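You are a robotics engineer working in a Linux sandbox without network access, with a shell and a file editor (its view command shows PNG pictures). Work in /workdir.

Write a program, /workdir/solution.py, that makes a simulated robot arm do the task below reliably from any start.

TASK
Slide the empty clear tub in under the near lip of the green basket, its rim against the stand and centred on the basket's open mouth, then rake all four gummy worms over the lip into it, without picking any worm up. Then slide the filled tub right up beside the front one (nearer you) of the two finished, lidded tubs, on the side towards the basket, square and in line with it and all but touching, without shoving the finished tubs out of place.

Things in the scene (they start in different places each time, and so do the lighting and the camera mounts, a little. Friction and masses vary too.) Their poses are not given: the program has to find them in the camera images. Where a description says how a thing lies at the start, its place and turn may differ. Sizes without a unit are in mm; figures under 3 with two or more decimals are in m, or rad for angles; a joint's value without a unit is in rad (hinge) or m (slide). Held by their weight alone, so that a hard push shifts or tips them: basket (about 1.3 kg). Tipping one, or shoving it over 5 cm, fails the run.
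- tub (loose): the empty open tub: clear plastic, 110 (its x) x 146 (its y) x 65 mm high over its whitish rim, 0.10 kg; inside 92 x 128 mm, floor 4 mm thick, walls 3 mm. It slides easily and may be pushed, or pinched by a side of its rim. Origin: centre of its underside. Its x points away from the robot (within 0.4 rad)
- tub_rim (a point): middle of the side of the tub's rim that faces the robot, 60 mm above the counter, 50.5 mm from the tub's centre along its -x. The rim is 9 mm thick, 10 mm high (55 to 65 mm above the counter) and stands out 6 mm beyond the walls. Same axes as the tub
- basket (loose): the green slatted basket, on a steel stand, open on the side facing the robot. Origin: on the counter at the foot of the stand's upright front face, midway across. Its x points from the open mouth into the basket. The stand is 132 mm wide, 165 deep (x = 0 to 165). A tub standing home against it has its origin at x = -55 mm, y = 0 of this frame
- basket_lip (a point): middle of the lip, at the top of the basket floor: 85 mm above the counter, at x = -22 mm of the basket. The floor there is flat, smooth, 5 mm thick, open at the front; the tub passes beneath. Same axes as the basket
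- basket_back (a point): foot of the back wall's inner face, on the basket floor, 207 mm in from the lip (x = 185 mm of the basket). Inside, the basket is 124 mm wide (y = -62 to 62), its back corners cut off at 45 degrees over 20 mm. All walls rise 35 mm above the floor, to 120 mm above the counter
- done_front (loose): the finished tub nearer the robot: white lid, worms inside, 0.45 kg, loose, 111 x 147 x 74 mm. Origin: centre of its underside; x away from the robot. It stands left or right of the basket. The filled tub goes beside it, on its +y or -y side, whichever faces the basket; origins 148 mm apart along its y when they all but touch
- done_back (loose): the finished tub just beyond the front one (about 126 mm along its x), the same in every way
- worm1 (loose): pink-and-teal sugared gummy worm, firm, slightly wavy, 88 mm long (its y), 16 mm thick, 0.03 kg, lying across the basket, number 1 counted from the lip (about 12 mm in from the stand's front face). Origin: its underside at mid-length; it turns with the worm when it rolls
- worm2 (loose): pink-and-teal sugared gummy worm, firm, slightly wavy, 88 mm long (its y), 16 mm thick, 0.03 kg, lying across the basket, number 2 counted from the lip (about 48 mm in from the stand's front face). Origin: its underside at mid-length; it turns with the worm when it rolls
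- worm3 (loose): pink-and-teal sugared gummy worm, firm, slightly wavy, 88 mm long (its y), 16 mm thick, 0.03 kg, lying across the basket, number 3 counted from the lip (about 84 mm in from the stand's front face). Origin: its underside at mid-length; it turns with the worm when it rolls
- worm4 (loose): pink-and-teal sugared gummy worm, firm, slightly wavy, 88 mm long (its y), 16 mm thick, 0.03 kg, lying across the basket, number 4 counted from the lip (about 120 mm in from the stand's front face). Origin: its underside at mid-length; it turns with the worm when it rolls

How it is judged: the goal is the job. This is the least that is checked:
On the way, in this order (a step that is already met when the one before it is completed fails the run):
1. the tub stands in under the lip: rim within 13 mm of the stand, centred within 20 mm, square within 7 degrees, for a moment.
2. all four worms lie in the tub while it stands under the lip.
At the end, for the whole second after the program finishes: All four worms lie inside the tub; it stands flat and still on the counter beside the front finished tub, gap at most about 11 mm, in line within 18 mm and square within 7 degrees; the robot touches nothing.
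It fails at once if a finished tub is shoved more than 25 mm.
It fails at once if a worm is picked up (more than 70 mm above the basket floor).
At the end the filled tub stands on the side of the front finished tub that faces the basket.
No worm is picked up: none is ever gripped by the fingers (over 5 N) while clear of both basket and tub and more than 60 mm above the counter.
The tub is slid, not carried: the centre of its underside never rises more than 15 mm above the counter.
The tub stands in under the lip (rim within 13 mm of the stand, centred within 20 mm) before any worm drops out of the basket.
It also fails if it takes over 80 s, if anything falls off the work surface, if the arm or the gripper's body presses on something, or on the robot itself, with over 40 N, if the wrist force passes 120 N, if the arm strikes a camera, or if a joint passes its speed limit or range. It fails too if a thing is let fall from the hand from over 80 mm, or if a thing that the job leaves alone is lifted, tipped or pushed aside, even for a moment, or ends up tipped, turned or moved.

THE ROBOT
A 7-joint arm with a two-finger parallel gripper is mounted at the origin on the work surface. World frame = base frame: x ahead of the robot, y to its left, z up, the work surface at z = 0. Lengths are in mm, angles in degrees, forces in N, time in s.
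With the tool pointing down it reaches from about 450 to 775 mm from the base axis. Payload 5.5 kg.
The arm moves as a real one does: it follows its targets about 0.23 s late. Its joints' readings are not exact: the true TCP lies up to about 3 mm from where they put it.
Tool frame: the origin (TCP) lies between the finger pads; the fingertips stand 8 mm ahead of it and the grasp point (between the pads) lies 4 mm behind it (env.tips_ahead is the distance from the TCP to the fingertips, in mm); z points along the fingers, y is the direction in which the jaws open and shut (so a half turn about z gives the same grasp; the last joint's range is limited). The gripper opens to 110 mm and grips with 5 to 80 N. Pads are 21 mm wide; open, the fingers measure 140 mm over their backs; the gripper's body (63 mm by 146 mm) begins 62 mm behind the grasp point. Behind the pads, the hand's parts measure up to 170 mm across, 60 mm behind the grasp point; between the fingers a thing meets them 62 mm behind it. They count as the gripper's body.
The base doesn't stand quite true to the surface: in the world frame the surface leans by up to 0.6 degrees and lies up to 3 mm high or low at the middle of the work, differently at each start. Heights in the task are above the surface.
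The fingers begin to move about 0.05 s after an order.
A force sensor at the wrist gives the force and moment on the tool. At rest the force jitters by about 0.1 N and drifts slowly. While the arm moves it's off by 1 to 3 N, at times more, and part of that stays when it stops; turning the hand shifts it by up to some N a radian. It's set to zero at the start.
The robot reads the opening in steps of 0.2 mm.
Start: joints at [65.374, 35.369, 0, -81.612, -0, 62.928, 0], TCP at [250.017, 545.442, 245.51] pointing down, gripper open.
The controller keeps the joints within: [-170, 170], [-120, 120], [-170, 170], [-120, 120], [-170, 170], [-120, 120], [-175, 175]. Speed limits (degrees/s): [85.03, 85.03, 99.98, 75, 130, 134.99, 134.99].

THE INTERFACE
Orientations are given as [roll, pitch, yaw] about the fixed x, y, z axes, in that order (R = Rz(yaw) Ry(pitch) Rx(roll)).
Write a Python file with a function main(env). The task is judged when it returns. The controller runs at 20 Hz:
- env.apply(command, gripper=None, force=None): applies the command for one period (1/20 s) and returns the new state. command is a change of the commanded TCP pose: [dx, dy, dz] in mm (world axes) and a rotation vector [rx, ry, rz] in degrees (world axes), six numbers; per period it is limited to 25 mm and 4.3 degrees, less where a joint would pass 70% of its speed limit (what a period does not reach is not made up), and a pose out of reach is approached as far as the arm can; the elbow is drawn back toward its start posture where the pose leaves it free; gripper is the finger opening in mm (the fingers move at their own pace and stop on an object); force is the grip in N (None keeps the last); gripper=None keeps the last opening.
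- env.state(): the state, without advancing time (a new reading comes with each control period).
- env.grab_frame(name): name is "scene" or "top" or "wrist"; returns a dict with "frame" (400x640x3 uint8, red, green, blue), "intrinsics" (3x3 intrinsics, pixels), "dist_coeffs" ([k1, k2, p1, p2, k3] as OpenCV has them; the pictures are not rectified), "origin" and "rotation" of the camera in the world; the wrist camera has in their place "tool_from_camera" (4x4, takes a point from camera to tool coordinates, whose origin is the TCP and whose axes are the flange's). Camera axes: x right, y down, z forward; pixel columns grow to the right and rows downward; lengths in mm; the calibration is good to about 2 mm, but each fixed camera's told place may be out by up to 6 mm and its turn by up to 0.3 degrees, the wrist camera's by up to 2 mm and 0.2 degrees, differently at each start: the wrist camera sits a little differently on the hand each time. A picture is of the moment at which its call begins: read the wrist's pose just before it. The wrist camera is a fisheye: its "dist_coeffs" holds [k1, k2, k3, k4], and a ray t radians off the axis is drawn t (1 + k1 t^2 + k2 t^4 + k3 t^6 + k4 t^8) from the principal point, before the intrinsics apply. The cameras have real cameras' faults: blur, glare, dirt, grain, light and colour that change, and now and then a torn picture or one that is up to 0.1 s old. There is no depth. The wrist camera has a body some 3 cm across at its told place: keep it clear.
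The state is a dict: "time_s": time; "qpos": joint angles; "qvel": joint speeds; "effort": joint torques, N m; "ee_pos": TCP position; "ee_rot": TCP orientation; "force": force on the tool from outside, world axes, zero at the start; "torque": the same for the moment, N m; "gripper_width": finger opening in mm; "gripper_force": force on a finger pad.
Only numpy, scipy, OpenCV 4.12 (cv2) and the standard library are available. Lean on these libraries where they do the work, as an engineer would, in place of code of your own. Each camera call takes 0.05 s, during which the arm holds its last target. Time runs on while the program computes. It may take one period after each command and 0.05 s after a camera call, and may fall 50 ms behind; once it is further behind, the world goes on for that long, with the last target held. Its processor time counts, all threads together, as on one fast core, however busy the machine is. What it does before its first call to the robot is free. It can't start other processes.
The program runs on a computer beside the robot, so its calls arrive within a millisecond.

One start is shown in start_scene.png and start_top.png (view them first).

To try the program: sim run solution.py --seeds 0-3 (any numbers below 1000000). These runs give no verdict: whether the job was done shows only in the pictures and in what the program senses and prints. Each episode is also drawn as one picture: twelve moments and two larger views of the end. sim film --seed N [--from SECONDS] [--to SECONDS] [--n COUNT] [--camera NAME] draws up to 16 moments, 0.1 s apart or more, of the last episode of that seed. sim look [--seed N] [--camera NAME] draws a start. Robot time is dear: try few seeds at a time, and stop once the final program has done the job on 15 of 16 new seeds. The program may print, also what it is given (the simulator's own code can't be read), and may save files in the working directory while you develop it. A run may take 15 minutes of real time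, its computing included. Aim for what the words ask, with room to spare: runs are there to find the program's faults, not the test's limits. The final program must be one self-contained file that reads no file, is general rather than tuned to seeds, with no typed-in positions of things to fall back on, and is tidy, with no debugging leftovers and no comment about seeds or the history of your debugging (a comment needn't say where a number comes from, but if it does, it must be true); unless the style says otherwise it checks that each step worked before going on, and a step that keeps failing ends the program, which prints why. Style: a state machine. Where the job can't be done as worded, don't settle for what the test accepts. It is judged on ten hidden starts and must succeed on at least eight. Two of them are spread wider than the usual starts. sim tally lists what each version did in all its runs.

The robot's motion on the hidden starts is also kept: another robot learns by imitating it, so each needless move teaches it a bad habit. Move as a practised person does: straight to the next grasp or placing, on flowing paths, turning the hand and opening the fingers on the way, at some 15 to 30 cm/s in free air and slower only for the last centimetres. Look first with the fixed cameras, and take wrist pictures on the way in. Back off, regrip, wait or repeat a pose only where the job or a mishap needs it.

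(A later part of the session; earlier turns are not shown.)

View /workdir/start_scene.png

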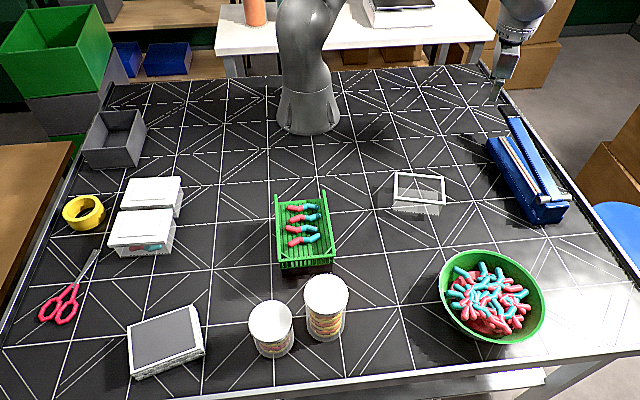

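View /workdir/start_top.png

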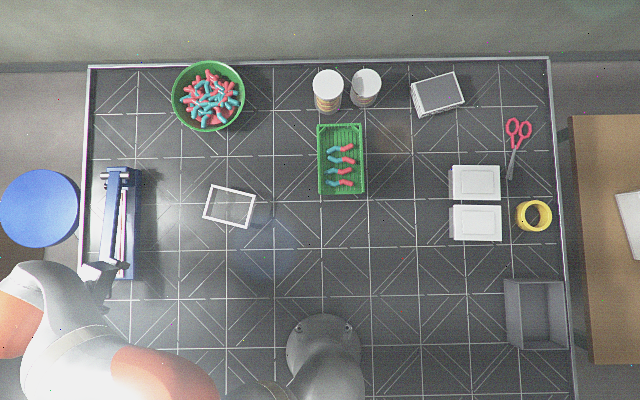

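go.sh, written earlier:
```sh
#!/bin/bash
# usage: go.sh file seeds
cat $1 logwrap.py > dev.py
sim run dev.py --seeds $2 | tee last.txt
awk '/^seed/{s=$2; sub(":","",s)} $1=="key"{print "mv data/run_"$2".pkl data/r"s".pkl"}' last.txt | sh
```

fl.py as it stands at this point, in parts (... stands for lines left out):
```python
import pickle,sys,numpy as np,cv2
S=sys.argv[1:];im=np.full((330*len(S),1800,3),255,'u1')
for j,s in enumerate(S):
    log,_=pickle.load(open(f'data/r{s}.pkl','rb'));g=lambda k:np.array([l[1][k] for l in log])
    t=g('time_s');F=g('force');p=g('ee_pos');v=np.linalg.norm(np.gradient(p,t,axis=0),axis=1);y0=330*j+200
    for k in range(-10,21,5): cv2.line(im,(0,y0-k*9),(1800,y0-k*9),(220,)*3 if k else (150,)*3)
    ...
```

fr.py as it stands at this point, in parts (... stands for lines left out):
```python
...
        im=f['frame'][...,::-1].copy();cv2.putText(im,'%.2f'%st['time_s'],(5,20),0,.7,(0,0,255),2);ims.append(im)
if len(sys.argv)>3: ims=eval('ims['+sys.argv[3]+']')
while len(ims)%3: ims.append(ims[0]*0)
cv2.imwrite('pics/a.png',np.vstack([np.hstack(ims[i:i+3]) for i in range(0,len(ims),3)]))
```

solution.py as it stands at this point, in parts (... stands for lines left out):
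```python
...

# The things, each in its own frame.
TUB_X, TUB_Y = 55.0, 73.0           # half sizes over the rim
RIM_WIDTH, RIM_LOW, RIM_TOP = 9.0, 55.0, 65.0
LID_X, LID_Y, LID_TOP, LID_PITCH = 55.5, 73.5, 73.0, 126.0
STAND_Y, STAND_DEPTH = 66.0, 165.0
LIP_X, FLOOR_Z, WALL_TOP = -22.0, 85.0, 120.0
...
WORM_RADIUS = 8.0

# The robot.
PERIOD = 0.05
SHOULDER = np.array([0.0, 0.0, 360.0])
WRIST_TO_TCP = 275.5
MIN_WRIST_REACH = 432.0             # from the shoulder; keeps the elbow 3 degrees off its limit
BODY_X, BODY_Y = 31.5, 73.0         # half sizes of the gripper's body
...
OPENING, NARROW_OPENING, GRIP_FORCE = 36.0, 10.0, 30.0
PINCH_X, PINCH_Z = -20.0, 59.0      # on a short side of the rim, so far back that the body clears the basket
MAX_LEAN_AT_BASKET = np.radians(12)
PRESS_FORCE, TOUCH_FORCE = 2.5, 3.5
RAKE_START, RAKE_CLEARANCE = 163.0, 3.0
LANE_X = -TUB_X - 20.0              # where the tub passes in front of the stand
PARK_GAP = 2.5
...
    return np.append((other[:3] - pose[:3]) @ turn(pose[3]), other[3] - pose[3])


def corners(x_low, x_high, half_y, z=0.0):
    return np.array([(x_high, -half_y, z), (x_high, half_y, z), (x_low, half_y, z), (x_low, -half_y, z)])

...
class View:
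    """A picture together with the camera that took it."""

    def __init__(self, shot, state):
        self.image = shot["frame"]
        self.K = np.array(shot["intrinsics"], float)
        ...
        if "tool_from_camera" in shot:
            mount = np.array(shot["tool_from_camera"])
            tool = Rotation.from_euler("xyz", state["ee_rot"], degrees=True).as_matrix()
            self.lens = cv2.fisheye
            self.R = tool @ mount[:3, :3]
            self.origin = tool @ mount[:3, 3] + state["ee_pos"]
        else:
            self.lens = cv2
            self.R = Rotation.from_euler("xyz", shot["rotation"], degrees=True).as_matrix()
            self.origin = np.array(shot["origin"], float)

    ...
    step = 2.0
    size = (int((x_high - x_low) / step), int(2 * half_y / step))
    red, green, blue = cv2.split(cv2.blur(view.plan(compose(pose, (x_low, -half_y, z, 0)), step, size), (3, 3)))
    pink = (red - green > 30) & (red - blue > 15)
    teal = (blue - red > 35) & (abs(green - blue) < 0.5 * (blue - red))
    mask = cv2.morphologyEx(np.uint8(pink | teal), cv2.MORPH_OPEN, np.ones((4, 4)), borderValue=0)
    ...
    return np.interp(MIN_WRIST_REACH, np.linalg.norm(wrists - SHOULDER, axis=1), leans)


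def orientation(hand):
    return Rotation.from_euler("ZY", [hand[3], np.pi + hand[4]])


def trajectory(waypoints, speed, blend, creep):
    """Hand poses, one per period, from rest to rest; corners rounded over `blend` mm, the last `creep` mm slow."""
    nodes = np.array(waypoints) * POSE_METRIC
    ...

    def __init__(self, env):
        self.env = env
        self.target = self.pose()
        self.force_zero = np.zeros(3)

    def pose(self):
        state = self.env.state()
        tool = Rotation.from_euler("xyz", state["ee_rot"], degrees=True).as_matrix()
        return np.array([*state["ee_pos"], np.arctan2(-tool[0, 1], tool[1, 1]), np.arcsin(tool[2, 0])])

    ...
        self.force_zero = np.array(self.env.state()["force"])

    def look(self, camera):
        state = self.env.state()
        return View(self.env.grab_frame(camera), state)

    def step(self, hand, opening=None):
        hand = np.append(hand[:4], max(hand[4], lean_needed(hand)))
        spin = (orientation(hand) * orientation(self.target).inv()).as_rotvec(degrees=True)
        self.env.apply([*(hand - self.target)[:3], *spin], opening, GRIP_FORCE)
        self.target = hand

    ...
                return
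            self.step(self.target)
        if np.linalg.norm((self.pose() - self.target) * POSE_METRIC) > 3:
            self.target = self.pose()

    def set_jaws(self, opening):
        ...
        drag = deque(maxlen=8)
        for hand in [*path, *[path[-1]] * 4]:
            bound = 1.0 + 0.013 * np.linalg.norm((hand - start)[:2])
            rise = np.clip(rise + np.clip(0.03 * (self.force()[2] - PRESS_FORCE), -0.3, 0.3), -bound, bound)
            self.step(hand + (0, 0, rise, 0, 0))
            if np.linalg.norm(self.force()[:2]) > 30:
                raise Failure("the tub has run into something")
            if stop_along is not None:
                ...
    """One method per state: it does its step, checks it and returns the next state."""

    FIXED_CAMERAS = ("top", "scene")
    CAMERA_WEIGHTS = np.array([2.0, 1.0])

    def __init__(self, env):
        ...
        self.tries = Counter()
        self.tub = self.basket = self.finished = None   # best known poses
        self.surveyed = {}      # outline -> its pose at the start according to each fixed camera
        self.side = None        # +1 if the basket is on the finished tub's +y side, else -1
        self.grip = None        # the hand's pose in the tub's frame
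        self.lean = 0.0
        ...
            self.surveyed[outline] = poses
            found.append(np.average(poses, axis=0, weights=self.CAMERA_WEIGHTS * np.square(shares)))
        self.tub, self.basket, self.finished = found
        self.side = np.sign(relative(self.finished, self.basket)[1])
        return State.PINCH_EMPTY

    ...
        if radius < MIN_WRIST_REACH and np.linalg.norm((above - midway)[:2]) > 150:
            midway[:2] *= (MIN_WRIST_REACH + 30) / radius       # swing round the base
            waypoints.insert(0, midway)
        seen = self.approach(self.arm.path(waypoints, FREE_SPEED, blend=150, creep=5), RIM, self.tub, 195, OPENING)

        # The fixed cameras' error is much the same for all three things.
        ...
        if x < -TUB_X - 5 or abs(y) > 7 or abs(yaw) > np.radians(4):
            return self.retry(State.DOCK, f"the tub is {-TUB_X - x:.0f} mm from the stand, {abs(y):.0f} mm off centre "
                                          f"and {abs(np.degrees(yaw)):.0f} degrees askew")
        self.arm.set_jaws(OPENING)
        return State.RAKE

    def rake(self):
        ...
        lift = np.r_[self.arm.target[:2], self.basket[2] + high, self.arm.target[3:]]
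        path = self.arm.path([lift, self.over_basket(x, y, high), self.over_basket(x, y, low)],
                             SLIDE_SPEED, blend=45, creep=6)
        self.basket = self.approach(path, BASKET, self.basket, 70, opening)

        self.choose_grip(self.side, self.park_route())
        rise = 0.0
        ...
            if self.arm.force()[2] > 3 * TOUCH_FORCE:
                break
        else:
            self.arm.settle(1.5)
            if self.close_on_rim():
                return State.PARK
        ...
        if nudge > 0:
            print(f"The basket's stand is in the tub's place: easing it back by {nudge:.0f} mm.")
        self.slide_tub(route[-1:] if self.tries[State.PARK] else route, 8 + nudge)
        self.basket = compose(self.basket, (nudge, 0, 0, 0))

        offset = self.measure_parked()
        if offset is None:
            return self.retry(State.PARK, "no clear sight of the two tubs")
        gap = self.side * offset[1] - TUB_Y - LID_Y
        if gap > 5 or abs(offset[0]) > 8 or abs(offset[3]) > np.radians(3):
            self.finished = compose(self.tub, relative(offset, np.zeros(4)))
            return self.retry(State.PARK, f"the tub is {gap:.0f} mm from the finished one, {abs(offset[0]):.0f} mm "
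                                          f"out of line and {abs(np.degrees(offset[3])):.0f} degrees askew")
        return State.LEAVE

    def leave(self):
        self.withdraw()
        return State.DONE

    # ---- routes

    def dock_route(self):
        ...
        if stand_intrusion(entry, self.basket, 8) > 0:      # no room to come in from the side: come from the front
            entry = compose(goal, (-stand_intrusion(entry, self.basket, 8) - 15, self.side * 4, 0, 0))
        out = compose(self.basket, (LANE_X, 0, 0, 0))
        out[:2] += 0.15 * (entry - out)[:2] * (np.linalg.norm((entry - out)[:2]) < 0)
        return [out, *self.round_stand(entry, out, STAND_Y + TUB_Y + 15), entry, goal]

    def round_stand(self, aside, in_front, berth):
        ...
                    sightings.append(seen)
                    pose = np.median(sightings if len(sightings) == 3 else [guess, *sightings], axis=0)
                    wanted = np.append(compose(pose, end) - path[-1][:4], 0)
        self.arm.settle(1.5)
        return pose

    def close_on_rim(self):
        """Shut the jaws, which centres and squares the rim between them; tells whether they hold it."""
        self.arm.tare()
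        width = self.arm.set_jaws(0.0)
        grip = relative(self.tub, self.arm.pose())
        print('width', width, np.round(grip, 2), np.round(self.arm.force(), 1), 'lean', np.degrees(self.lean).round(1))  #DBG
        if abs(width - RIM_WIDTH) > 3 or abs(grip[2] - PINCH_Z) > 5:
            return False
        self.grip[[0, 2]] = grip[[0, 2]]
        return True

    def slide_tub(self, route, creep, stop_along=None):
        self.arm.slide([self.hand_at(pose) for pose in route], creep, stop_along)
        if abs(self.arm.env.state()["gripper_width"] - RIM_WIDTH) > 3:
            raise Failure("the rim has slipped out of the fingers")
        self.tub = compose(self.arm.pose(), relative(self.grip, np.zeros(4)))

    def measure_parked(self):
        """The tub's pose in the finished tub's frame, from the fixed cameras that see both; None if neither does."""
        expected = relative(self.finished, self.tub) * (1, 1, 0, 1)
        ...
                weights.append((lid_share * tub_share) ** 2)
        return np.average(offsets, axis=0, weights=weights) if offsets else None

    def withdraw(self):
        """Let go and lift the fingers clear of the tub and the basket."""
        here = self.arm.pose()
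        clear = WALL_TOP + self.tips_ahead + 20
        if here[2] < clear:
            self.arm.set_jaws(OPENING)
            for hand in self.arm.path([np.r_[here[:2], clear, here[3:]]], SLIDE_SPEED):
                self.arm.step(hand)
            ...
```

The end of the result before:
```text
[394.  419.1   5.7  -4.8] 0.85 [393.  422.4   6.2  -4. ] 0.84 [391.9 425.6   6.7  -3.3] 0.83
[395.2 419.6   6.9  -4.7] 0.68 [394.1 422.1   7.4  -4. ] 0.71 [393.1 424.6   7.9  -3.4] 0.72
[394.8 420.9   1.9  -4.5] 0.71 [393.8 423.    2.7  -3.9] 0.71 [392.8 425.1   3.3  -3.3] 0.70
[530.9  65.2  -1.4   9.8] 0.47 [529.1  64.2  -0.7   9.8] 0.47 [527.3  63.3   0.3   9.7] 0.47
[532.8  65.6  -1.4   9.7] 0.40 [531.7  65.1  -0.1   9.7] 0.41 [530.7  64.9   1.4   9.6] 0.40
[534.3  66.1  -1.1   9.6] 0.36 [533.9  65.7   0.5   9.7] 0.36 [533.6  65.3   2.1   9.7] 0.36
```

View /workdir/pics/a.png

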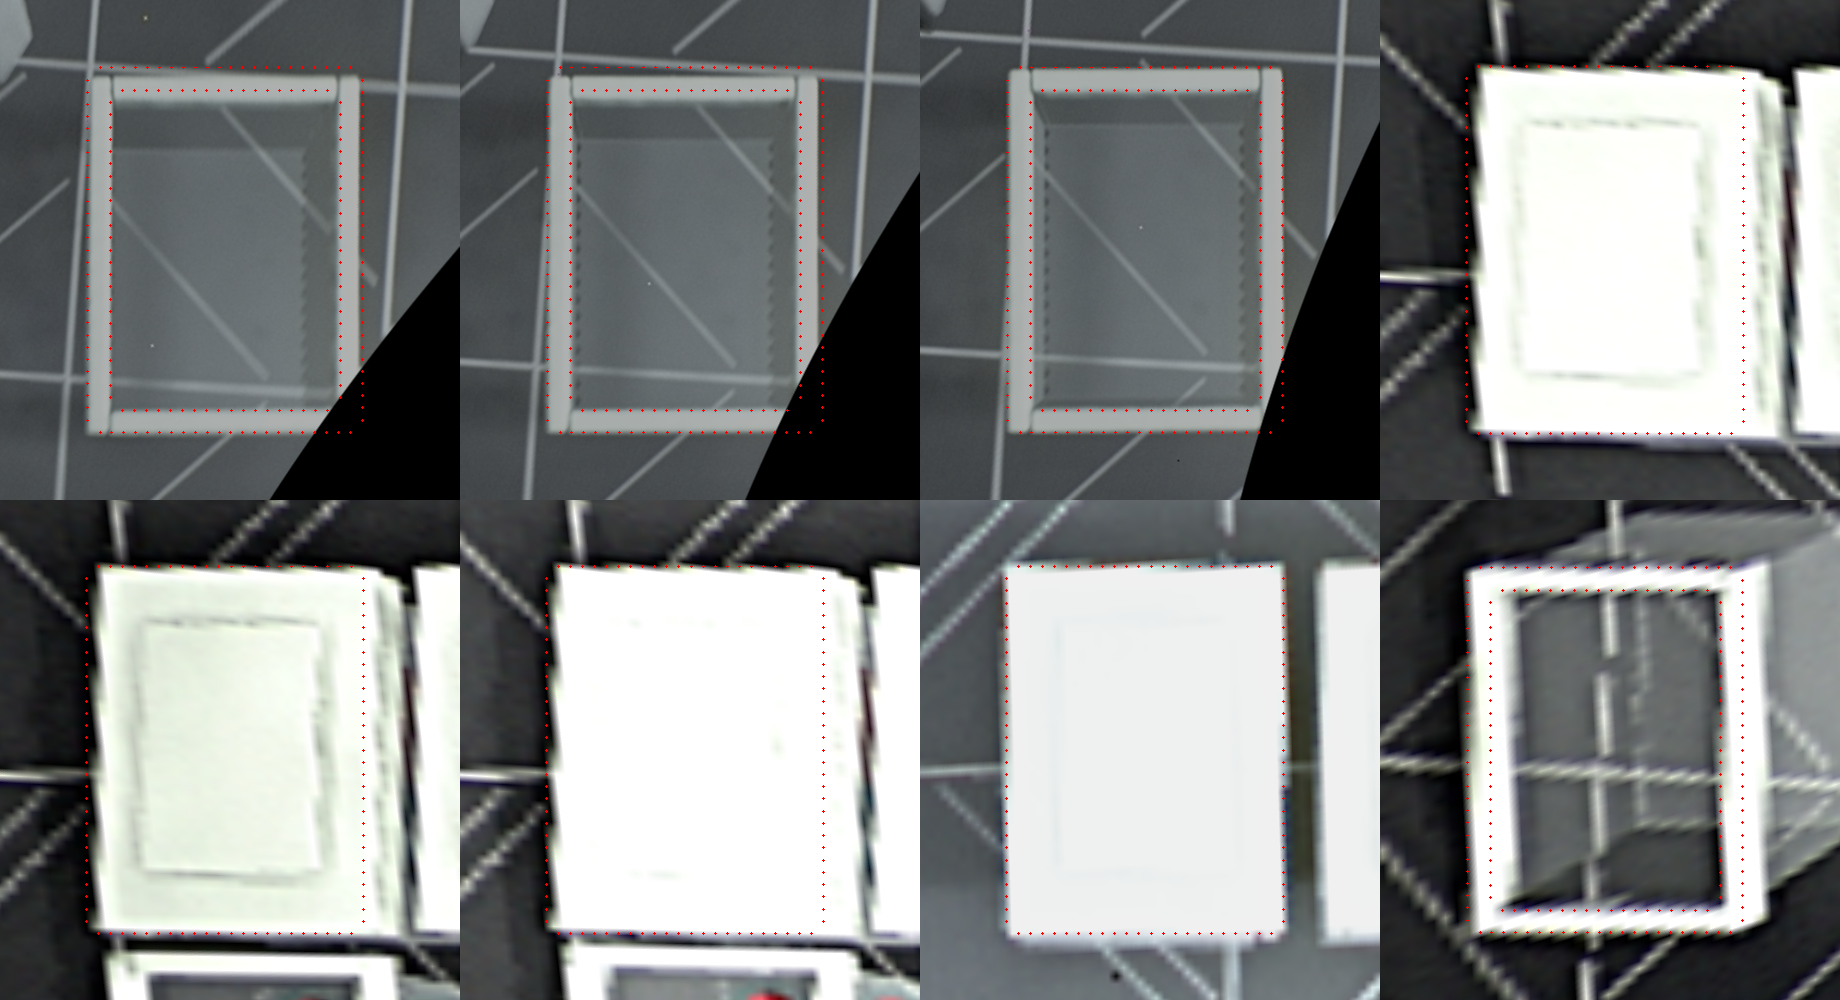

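```bash
cd /workdir; cat > ed.py <<'E'
import re
s=open('solution.py').read()
def rep(a,b):
    global s
    assert s.count(a)==1,(s.count(a),a); s=s.replace(a,b)
def between(a,b,new):
    global s
    i=s.index(a);j=s.index(b,i);s=s[:i]+new+s[j:]
def save(): open('solution.py','w').write(s)
E
cat > e1.py <<'E'
from ed import *
rep("RIM_WIDTH, RIM_LOW, RIM_TOP = 9.0, 55.0, 65.0","RIM_WIDTH, RIM_LOW, RIM_TOP = 9.0, 57.5, 63.5       # heights between the rim's rounded edges")
rep("73.5, 73.0, 126.0","73.5, 72.0, 126.0")
rep("PERIOD = 0.05\n","PERIOD = 0.05\nPICTURE_DELAY = 0.015               # a wrist picture taken on the move shows the scene this much earlier\n")
between("    def __init__(self, shot, state):","        else:\n            self.lens = cv2\n",'''    def __init__(self, shot, hand):
        self.image = shot["frame"]
        self.K = np.array(shot["intrinsics"], float)
        self.D = np.array(shot["dist_coeffs"], float)
        if "tool_from_camera" in shot:
            mount = np.array(shot["tool_from_camera"])
            tool = orientation(hand).as_matrix()
            self.lens = cv2.fisheye
            self.R = tool @ mount[:3, :3]
            self.origin = tool @ mount[:3, 3] + hand[:3]
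''')
o='''def orientation(hand):
    return Rotation.from_euler("ZY", [hand[3], np.pi + hand[4]])


'''
rep(o,"");rep("def corners(",o+"def corners(")
rep("def orientation(",'''def inverse(pose):
    return relative(pose, np.zeros(4))


def orientation(''')
rep("        self.target = self.pose()\n        self.force_zero","        self.target = self.previous = self.pose()\n        self.force_zero")
rep('''        state = self.env.state()
        return View(self.env.grab_frame(camera), state)''','''        hand = self.pose()
        return View(self.env.grab_frame(camera), hand + (self.previous - hand) * PICTURE_DELAY / PERIOD)''')
rep("        self.env.apply([","        self.previous = self.pose()\n        self.env.apply([")
rep("PRESS_FORCE, TOUCH_FORCE = 2.5, 3.5","PRESS_FORCE, TOUCH_FORCE = 3.0, 3.0")
rep("163.0, 3.0","163.0, 4.0")
between("            rise = np.clip(rise + np.clip(0.03","            if np.linalg.norm(self.force()[:2])",'''            excess = min(self.force()[2] - PRESS_FORCE, 30)
            rise = np.clip(rise + 0.007 * excess, -bound, bound)
            self.step(hand + (0, 0, rise + 0.02 * excess, 0, 0))
''')
between("    pink = (red","    mask =",'''    pink = (red - green > 8 + 0.15 * red) & (red > blue)
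    teal = (blue - red > 8 + 0.2 * blue) & (abs(green - blue) < 0.5 * (blue - red))
''')
rep("        out[:2] += 0.15 * (entry - out)[:2] * (np.linalg.norm((entry - out)[:2]) < 0)\n","")
between("        seen = self.approach(self.arm.path(waypoints","    def dock(",'''        surveyed = self.tub
        self.tub = self.approach(self.arm.path(waypoints, FREE_SPEED, blend=150, creep=4), RIM, self.tub, 150, OPENING)
        if not self.close_on_rim():
            self.withdraw()
            self.retry(State.PINCH_EMPTY, "the fingers missed the rim")
            return State.SURVEY
        self.basket[:3] += (self.tub - surveyed)[:3]        # the fixed cameras err alike for both
        return State.DOCK

''')
rep("        self.side = np.sign(","        self.basket_to_finished = (self.finished - self.basket)[:3]\n        self.side = np.sign(")
rep("        self.side = None ","        self.basket_to_finished = None\n        self.side = None ")
rep("        self.arm.set_jaws(OPENING)\n        return State.RAKE","        self.finished[:3] = self.basket[:3] + self.basket_to_finished\n        self.arm.set_jaws(OPENING)\n        return State.RAKE")
rep("np.array([2.0, 1.0])","np.array([3.0, 1.0])")
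between("        self.basket = compose(self.basket, (nudge","    # ---- routes",'''        self.basket = compose(self.basket, (nudge, 0, 0, 0))
        return State.LEAVE

    def leave(self):
        """Let go, and check from above how the tub stands."""
        self.withdraw()
        view = self.arm.look("wrist")
        tub, tub_share = fit(view, RIM, self.tub, height_slack=2.0)
        lid, lid_share = fit(view, LID, np.r_[self.finished[:2], tub[2], self.finished[3]])
        print('leave', np.round(relative(self.finished, self.tub) * [1, 1, 1, 57.3], 1), np.round(relative(self.tub, tub) * [1, 1, 1, 57.3], 1), np.round(relative(lid, tub) * [1, 1, 1, 57.3], 1), np.round([tub_share, lid_share], 2))  #DBG
        return State.DONE

''')
between("    def close_on_rim","    def slide_tub",'''    def close_on_rim(self):
        """Shut the jaws and see how the tub sits in them; tells whether they hold the rim."""
        self.arm.tare()
        if abs(self.arm.set_jaws(0.0) - RIM_WIDTH) > 3:
            return False
        hand = self.arm.pose()
        expected = compose(hand, inverse(self.grip))
        seen, share = fit(self.arm.look("wrist"), RIM, expected, reach=6, height_slack=3.0)
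        print('grip', np.round(relative(self.tub, seen) * [1, 1, 1, 57.3], 1), round(share, 2), 'z', seen[2].round(1), 'lean', np.degrees(self.lean).round(1), self.grip[1])  #DBG
        self.tub = seen if share > 0.25 else expected
        self.grip = relative(self.tub, hand)
        return True

''')
rep("relative(self.grip, np.zeros(4))","inverse(self.grip)")
between("    def measure_parked","    def withdraw","")
rep("        self.arm.settle(1.5)\n        return pose","        self.arm.settle()\n        return pose")
rep("self.arm.settle(1.5)","self.arm.settle()")
rep("BASKET, self.basket, 70, opening)\n","BASKET, self.basket, 90, opening)\n        touch(self)  #DBG\n")
save()
E
python3 e1.py
cat > touch.py <<'E'
np.set_printoptions(suppress=True)
def touch(j):
    a=j.arm; t=a.target.copy(); f=a.force()[2]
    for i in range(60):
        a.step(a.target-(0,0,.2,0,0))
        if a.force()[2]-f>2: break
    print('TOUCH clearance',round(t[2]-a.pose()[2],2),'basket z',j.basket[2].round(1),'tub z',j.tub[2].round(1))
    a.step(t); a.settle()
E
cat solution.py touch.py > exp2.py; ./go.sh exp2.py 2,5,9,11; python3 fl.py 2 5 9 11
cat > last.py <<'E'
import pickle,sys,cv2,numpy as np
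rows=[]
for s in sys.argv[2:]:
    _,fr=pickle.load(open(f'data/r{s}.pkl','rb'));w=[(st,f) for n,st,f in fr if n=='wrist']
    for i in eval(sys.argv[1]):
        im=w[i][1]['frame'][...,::-1].copy();cv2.putText(im,f'{s}: %.2f'%w[i][0]['time_s'],(5,20),0,.7,(0,0,255),2);rows.append(im)
while len(rows)%3: rows.append(im*0)
cv2.imwrite('pics/a.png',np.vstack([np.hstack(rows[i:i+3]) for i in range(0,len(rows),3)]))
E
python3 last.py 4,-3,-1 2 5 9 11
```

View /workdir/pics/a.png

View /workdir/pics/f.png

```text
seed 2: ran (29.47 s, 0.47 s of it while the program computed)
  peaks (forces smoothed over 0.04 s; joint_speed as a share of its limit): {'wrist_N': 14.85, 'joint_speed': 0.51}
  printed:
    0.00 SURVEY
    tub 0.86 [[489.4, 428.1, 0.0, -17.7], [476.1, 431.3, 0.0, -17.5]] [0.91 0.77]
    basket 0.83 [[526.6, 20.4, 0.0, -8.4], [517.1, 23.9, -0.0, -8.3]] [0.98 0.83]
    finished tubs 0.9 [[484.1, -230.0, -0.0, -4.9], [482.9, -223.9, 0.0, -4.0]] [1.   0.71]
    0.57 PINCH_EMPTY
      sight 17 [-27.  25. 135.] [-7.  -1.2  6.8 -0.2] 0.81
      sight 15 [-15.  14. 117.] [-5.9 -1.4  7.6 -0.4] 0.99
      sight 13 [-9.  6. 98.] [-5.5 -2.1  5.9 -0.5] 0.79
    grip [ 1.4  1.5  2.7 -0.2] 0.71 z 9.5 lean 3.0 -68.5
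    3.92 DOCK
    dock [-54.2   0.2  -1.7  -0. ] [-56.8  -0.3   0.    0.2] 0.19
    7.47 RAKE
      sight 14 [-30.  -4.  67.] [-4.3 -0.1 -8.3  0.3] 0.53
      sight 12 [-14.  -2.  57.] [-4.1  0.  -7.6  0.4] 0.45
      sight 10 [-6. -1. 42.] [-4.1  0.5 -7.2  0.2] 0.41
    TOUCH clearance 5.01 basket z 0.2 tub z 7.8
    15.92 INSPECT
    inspect 158 [-1.3  0.  -0.   0.1] 0.47 686
    RAKE again: a worm is still in the basket.
    16.02 RAKE
      sight 15 [-28.  27.  68.] [-1.1  0.2 -0.9  0. ] 0.47
      sight 13 [-15.  14.  62.] [-0.4  0.4 -0.2 -0.2] 0.52
      sight 11 [-6.  6. 52.] [ 0.4 -0.2  0.2 -0.1] 0.49
    TOUCH clearance 4.83 basket z -0.0 tub z 7.8
    21.67 INSPECT
    inspect 169 [ 0.   0.1 -0.   0. ] 0.46 707
    RAKE again: a worm is still in the basket.
    21.77 RAKE
      sight 16 [-32.  29.  69.] [-0.7 -0.1 -0.7  0.1] 0.46
      sight 14 [-18.  16.  64.] [ 0.1  0.2  0.2 -0.2] 0.51
      sight 12 [-9.  8. 56.] [ 0.8 -0.2  0.3 -0.1] 0.48
    TOUCH clearance 4.89 basket z 0.1 tub z 7.8
    27.47 INSPECT
    inspect 159 [-0.2  0.  -0.  -0.1] 0.46 717
    Stopped in INSPECT: a worm is still in the basket after 3 tries.
    key 81939
seed 5: ran (30.66 s, 0.46 s of it while the program computed)
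  peaks (forces smoothed over 0.04 s; joint_speed as a share of its limit): {'wrist_N': 16.17, 'joint_speed': 0.44}
  printed:
    0.00 SURVEY
    tub 0.83 [[387.8, -291.1, -0.0, -18.6], [390.9, -296.5, 0.0, -17.9]] [0.89 0.87]
    basket 0.8 [[522.2, 135.5, -0.0, -4.6], [521.2, 133.1, 0.0, -4.3]] [0.98 0.91]
    finished tubs 0.82 [[434.7, 322.9, -0.0, -3.9], [432.1, 319.7, -0.0, -2.9]] [0.95 0.83]
    0.56 PINCH_EMPTY
      sight 16 [  4.  45. 127.] [ 3.7  0.  -0.6 -0.2] 0.94
      sight 14 [  2.  23. 107.] [ 3.5 -1.2 -0.9 -0.3] 0.9
      sight 12 [ 2. 10. 85.] [ 3.4 -1.6 -0.7 -0.3] 0.92
    grip [ 0.4  1.6  3.9 -0.3] 0.48 z 3.2 lean 4.7 68.5
    5.56 DOCK
    dock [-52.6  -0.1   3.8  -0. ] [-55.4  -5.7   0.    0.1] 0.11
    9.21 RAKE
      sight 16 [-43.  16.  70.] [-2.3 -2.2 -7.5 -0.2] 0.61
      sight 14 [-24.   9.  65.] [-2.1 -2.4 -7.1 -0.1] 0.52
      sight 12 [-12.   3.  55.] [-1.4 -2.6 -6.4 -0. ] 0.45
    TOUCH clearance 4.11 basket z -0.1 tub z 7.0
    17.36 INSPECT
    inspect 76 [ 5.2 -0.4  0.   0.1] 0.5 853
    RAKE again: a worm is still in the basket.
    17.46 RAKE
      sight 15 [-33. -19.  68.] [-0.5 -3.6 -0.1  0.3] 0.45
      sight 13 [-17. -10.  62.] [-0.4 -3.2  0.2  0.2] 0.5
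      sight 11 [-7. -5. 51.] [ 0.  -2.7  0.8  0.2] 0.47
    TOUCH clearance 4.51 basket z 0.1 tub z 7.0
    22.91 INSPECT
    inspect 76 [0.3 0.  0.  0.1] 0.49 853
    RAKE again: a worm is still in the basket.
    23.01 RAKE
      sight 15 [-31. -19.  67.] [-0.  -0.4 -0.2  0.1] 0.46
      sight 13 [-16. -10.  61.] [0.2 0.  0.1 0. ] 0.5
      sight 11 [-6. -4. 50.] [0.5 0.4 0.6 0. ] 0.47
    TOUCH clearance 4.64 basket z 0.2 tub z 7.0
    28.51 INSPECT
    inspect 72 [0.  0.  0.  0.1] 0.48 856
    Stopped in INSPECT: a worm is still in the basket after 3 tries.
    key 82868
seed 9: ran (25.02 s, 0.47 s of it while the program computed)
  peaks (forces smoothed over 0.04 s; joint_speed as a share of its limit): {'wrist_N': 10.59, 'joint_speed': 0.41}
  printed:
    0.00 SURVEY
    tub 0.78 [[422.5, -411.0, 0.0, 16.4], [414.2, -409.2, 0.0, 16.6]] [0.88 0.81]
    basket 0.8 [[496.5, 36.9, 0.0, 5.5], [506.4, 39.7, -0.0, 5.7]] [0.81 0.8 ]
    finished tubs 0.76 [[399.7, 416.2, 0.0, -6.0], [388.4, 416.2, -0.0, -5.2]] [0.75 0.81]
    0.57 PINCH_EMPTY
      sight 15 [  6.  36. 119.] [-1.4 -1.2  5.4 -0.4] 0.93
      sight 13 [ 3. 17. 98.] [-1.9 -2.7  5.1 -0.3] 0.86
      sight 11 [ 1.  6. 75.] [-2.1 -2.9  5.7 -0.3] 0.94
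    grip [-1.3  0.1 -2.5  0.1] 0.44 z 2.9 lean 8.5 68.5
    5.92 DOCK
    dock [-52.6  -0.1  -1.7  -0. ] [-53.7  -6.3   0.    0.6] 0.13
    9.67 RAKE
      sight 15 [-37.   7.  69.] [-0.3 -1.6 -1.7  0. ] 0.59
      sight 13 [-19.   3.  62.] [ 0.  -2.  -1.6  0.1] 0.51
      sight 11 [-8.  1. 50.] [ 1.4 -1.9 -1.3  0.1] 0.46
    TOUCH clearance 6.42 basket z -0.4 tub z 1.2
    18.52 INSPECT
    inspect 0 [ 1.2 -0.4 -0.  -0.1] 0.54 597
    18.62 PINCH_FULL
    grip [-0.4 -0.8 -0.1 -0.3] 0.36 z 1.0 lean 10.3 -68.5
    20.07 PARK
    22.42 LEAVE
    leave [   0.  -149.6   -0.3   -0. ] [ 0.   0.7 -0.1  0. ] [  -1.9 -154.2    0.     0.2] [0.78 0.5 ]
    Done: the filled tub stands beside the front finished tub.
    key 91380
seed 11: ran (32.35 s, 0.45 s of it while the program computed)
  peaks (forces smoothed over 0.04 s; joint_speed as a share of its limit): {'wrist_N': 16.42, 'joint_speed': 0.49}
  printed:
    0.00 SURVEY
    tub 0.77 [[399.5, -437.1, 0.0, -14.6], [402.5, -439.2, 0.0, -14.5]] [0.81 0.71]
    basket 0.78 [[516.2, -17.0, 0.0, -9.8], [518.7, -19.8, -0.0, -9.6]] [0.82 0.81]
    finished tubs 0.73 [[467.2, 356.9, 0.0, 1.0], [474.1, 358.7, -0.0, 0.1]] [0.69 0.62]
    0.55 PINCH_EMPTY
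      sight 16 [  6.  45. 127.] [ 5.1  4.   3.3 -0.7] 0.88
      sight 14 [  3.  23. 108.] [ 4.8  2.3  2.1 -0.8] 0.87
      sight 12 [ 3. 11. 87.] [ 4.6  1.8  2.1 -0.8] 0.95
    grip [-0.4  1.6  1.8 -0.5] 0.55 z 3.9 lean 1.5 68.5
    6.05 DOCK
    dock [-52.6  -0.   -1.1  -0. ] [-54.6  -3.2   0.    0.7] 0.13
    9.75 RAKE
      sight 15 [-35.  18.  69.] [-2.1 -2.4 -6.2 -0.2] 0.6
      sight 13 [-18.   9.  62.] [-1.9 -2.9 -5.3  0.1] 0.52
      sight 11 [-8.  3. 50.] [-1.3 -3.1 -4.9  0.1] 0.46
    TOUCH clearance 4.15 basket z -2.5 tub z 2.8
    17.85 INSPECT
    inspect 60 [ 2.5 -0.9  0.   0.3] 0.53 755
    RAKE again: a worm is still in the basket.
    17.95 RAKE
      sight 15 [-28. -24.  68.] [-1.2 -3.8 -0.5  0.5] 0.5
      sight 13 [-14. -12.  61.] [-0.4 -3.2 -0.3  0. ] 0.54
      sight 11 [-6. -6. 50.] [ 0.1 -2.4  0.5  0.1] 0.51
    TOUCH clearance 4.56 basket z -2.9 tub z 2.8
    24.05 INSPECT
    inspect 52 [0.1 0.  0.  0.1] 0.53 752
    RAKE again: a worm is still in the basket.
    24.15 RAKE
      sight 14 [-24. -21.  67.] [-0.9 -0.5 -0.1  0.3] 0.52
      sight 12 [-11. -10.  58.] [-0.4 -0.1 -0.1 -0. ] 0.49
      sight 10 [-4. -4. 44.] [ 0.4  0.5  0.8 -0. ] 0.5
    TOUCH clearance 4.47 basket z -3.0 tub z 2.8
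    30.15 INSPECT
    inspect 52 [-0.9 -0.   0.  -0.7] 0.43 748
    Stopped in INSPECT: a worm is still in the basket after 3 tries.
    key 74824
seed 2 drawn, picture: /workdir/pics/film_22_2.png
seed 5 drawn, picture: /workdir/pics/film_22_5.png
seed 9 drawn, picture: /workdir/pics/film_22_9.png
seed 11 drawn, picture: /workdir/pics/film_22_11.png
4 run
```

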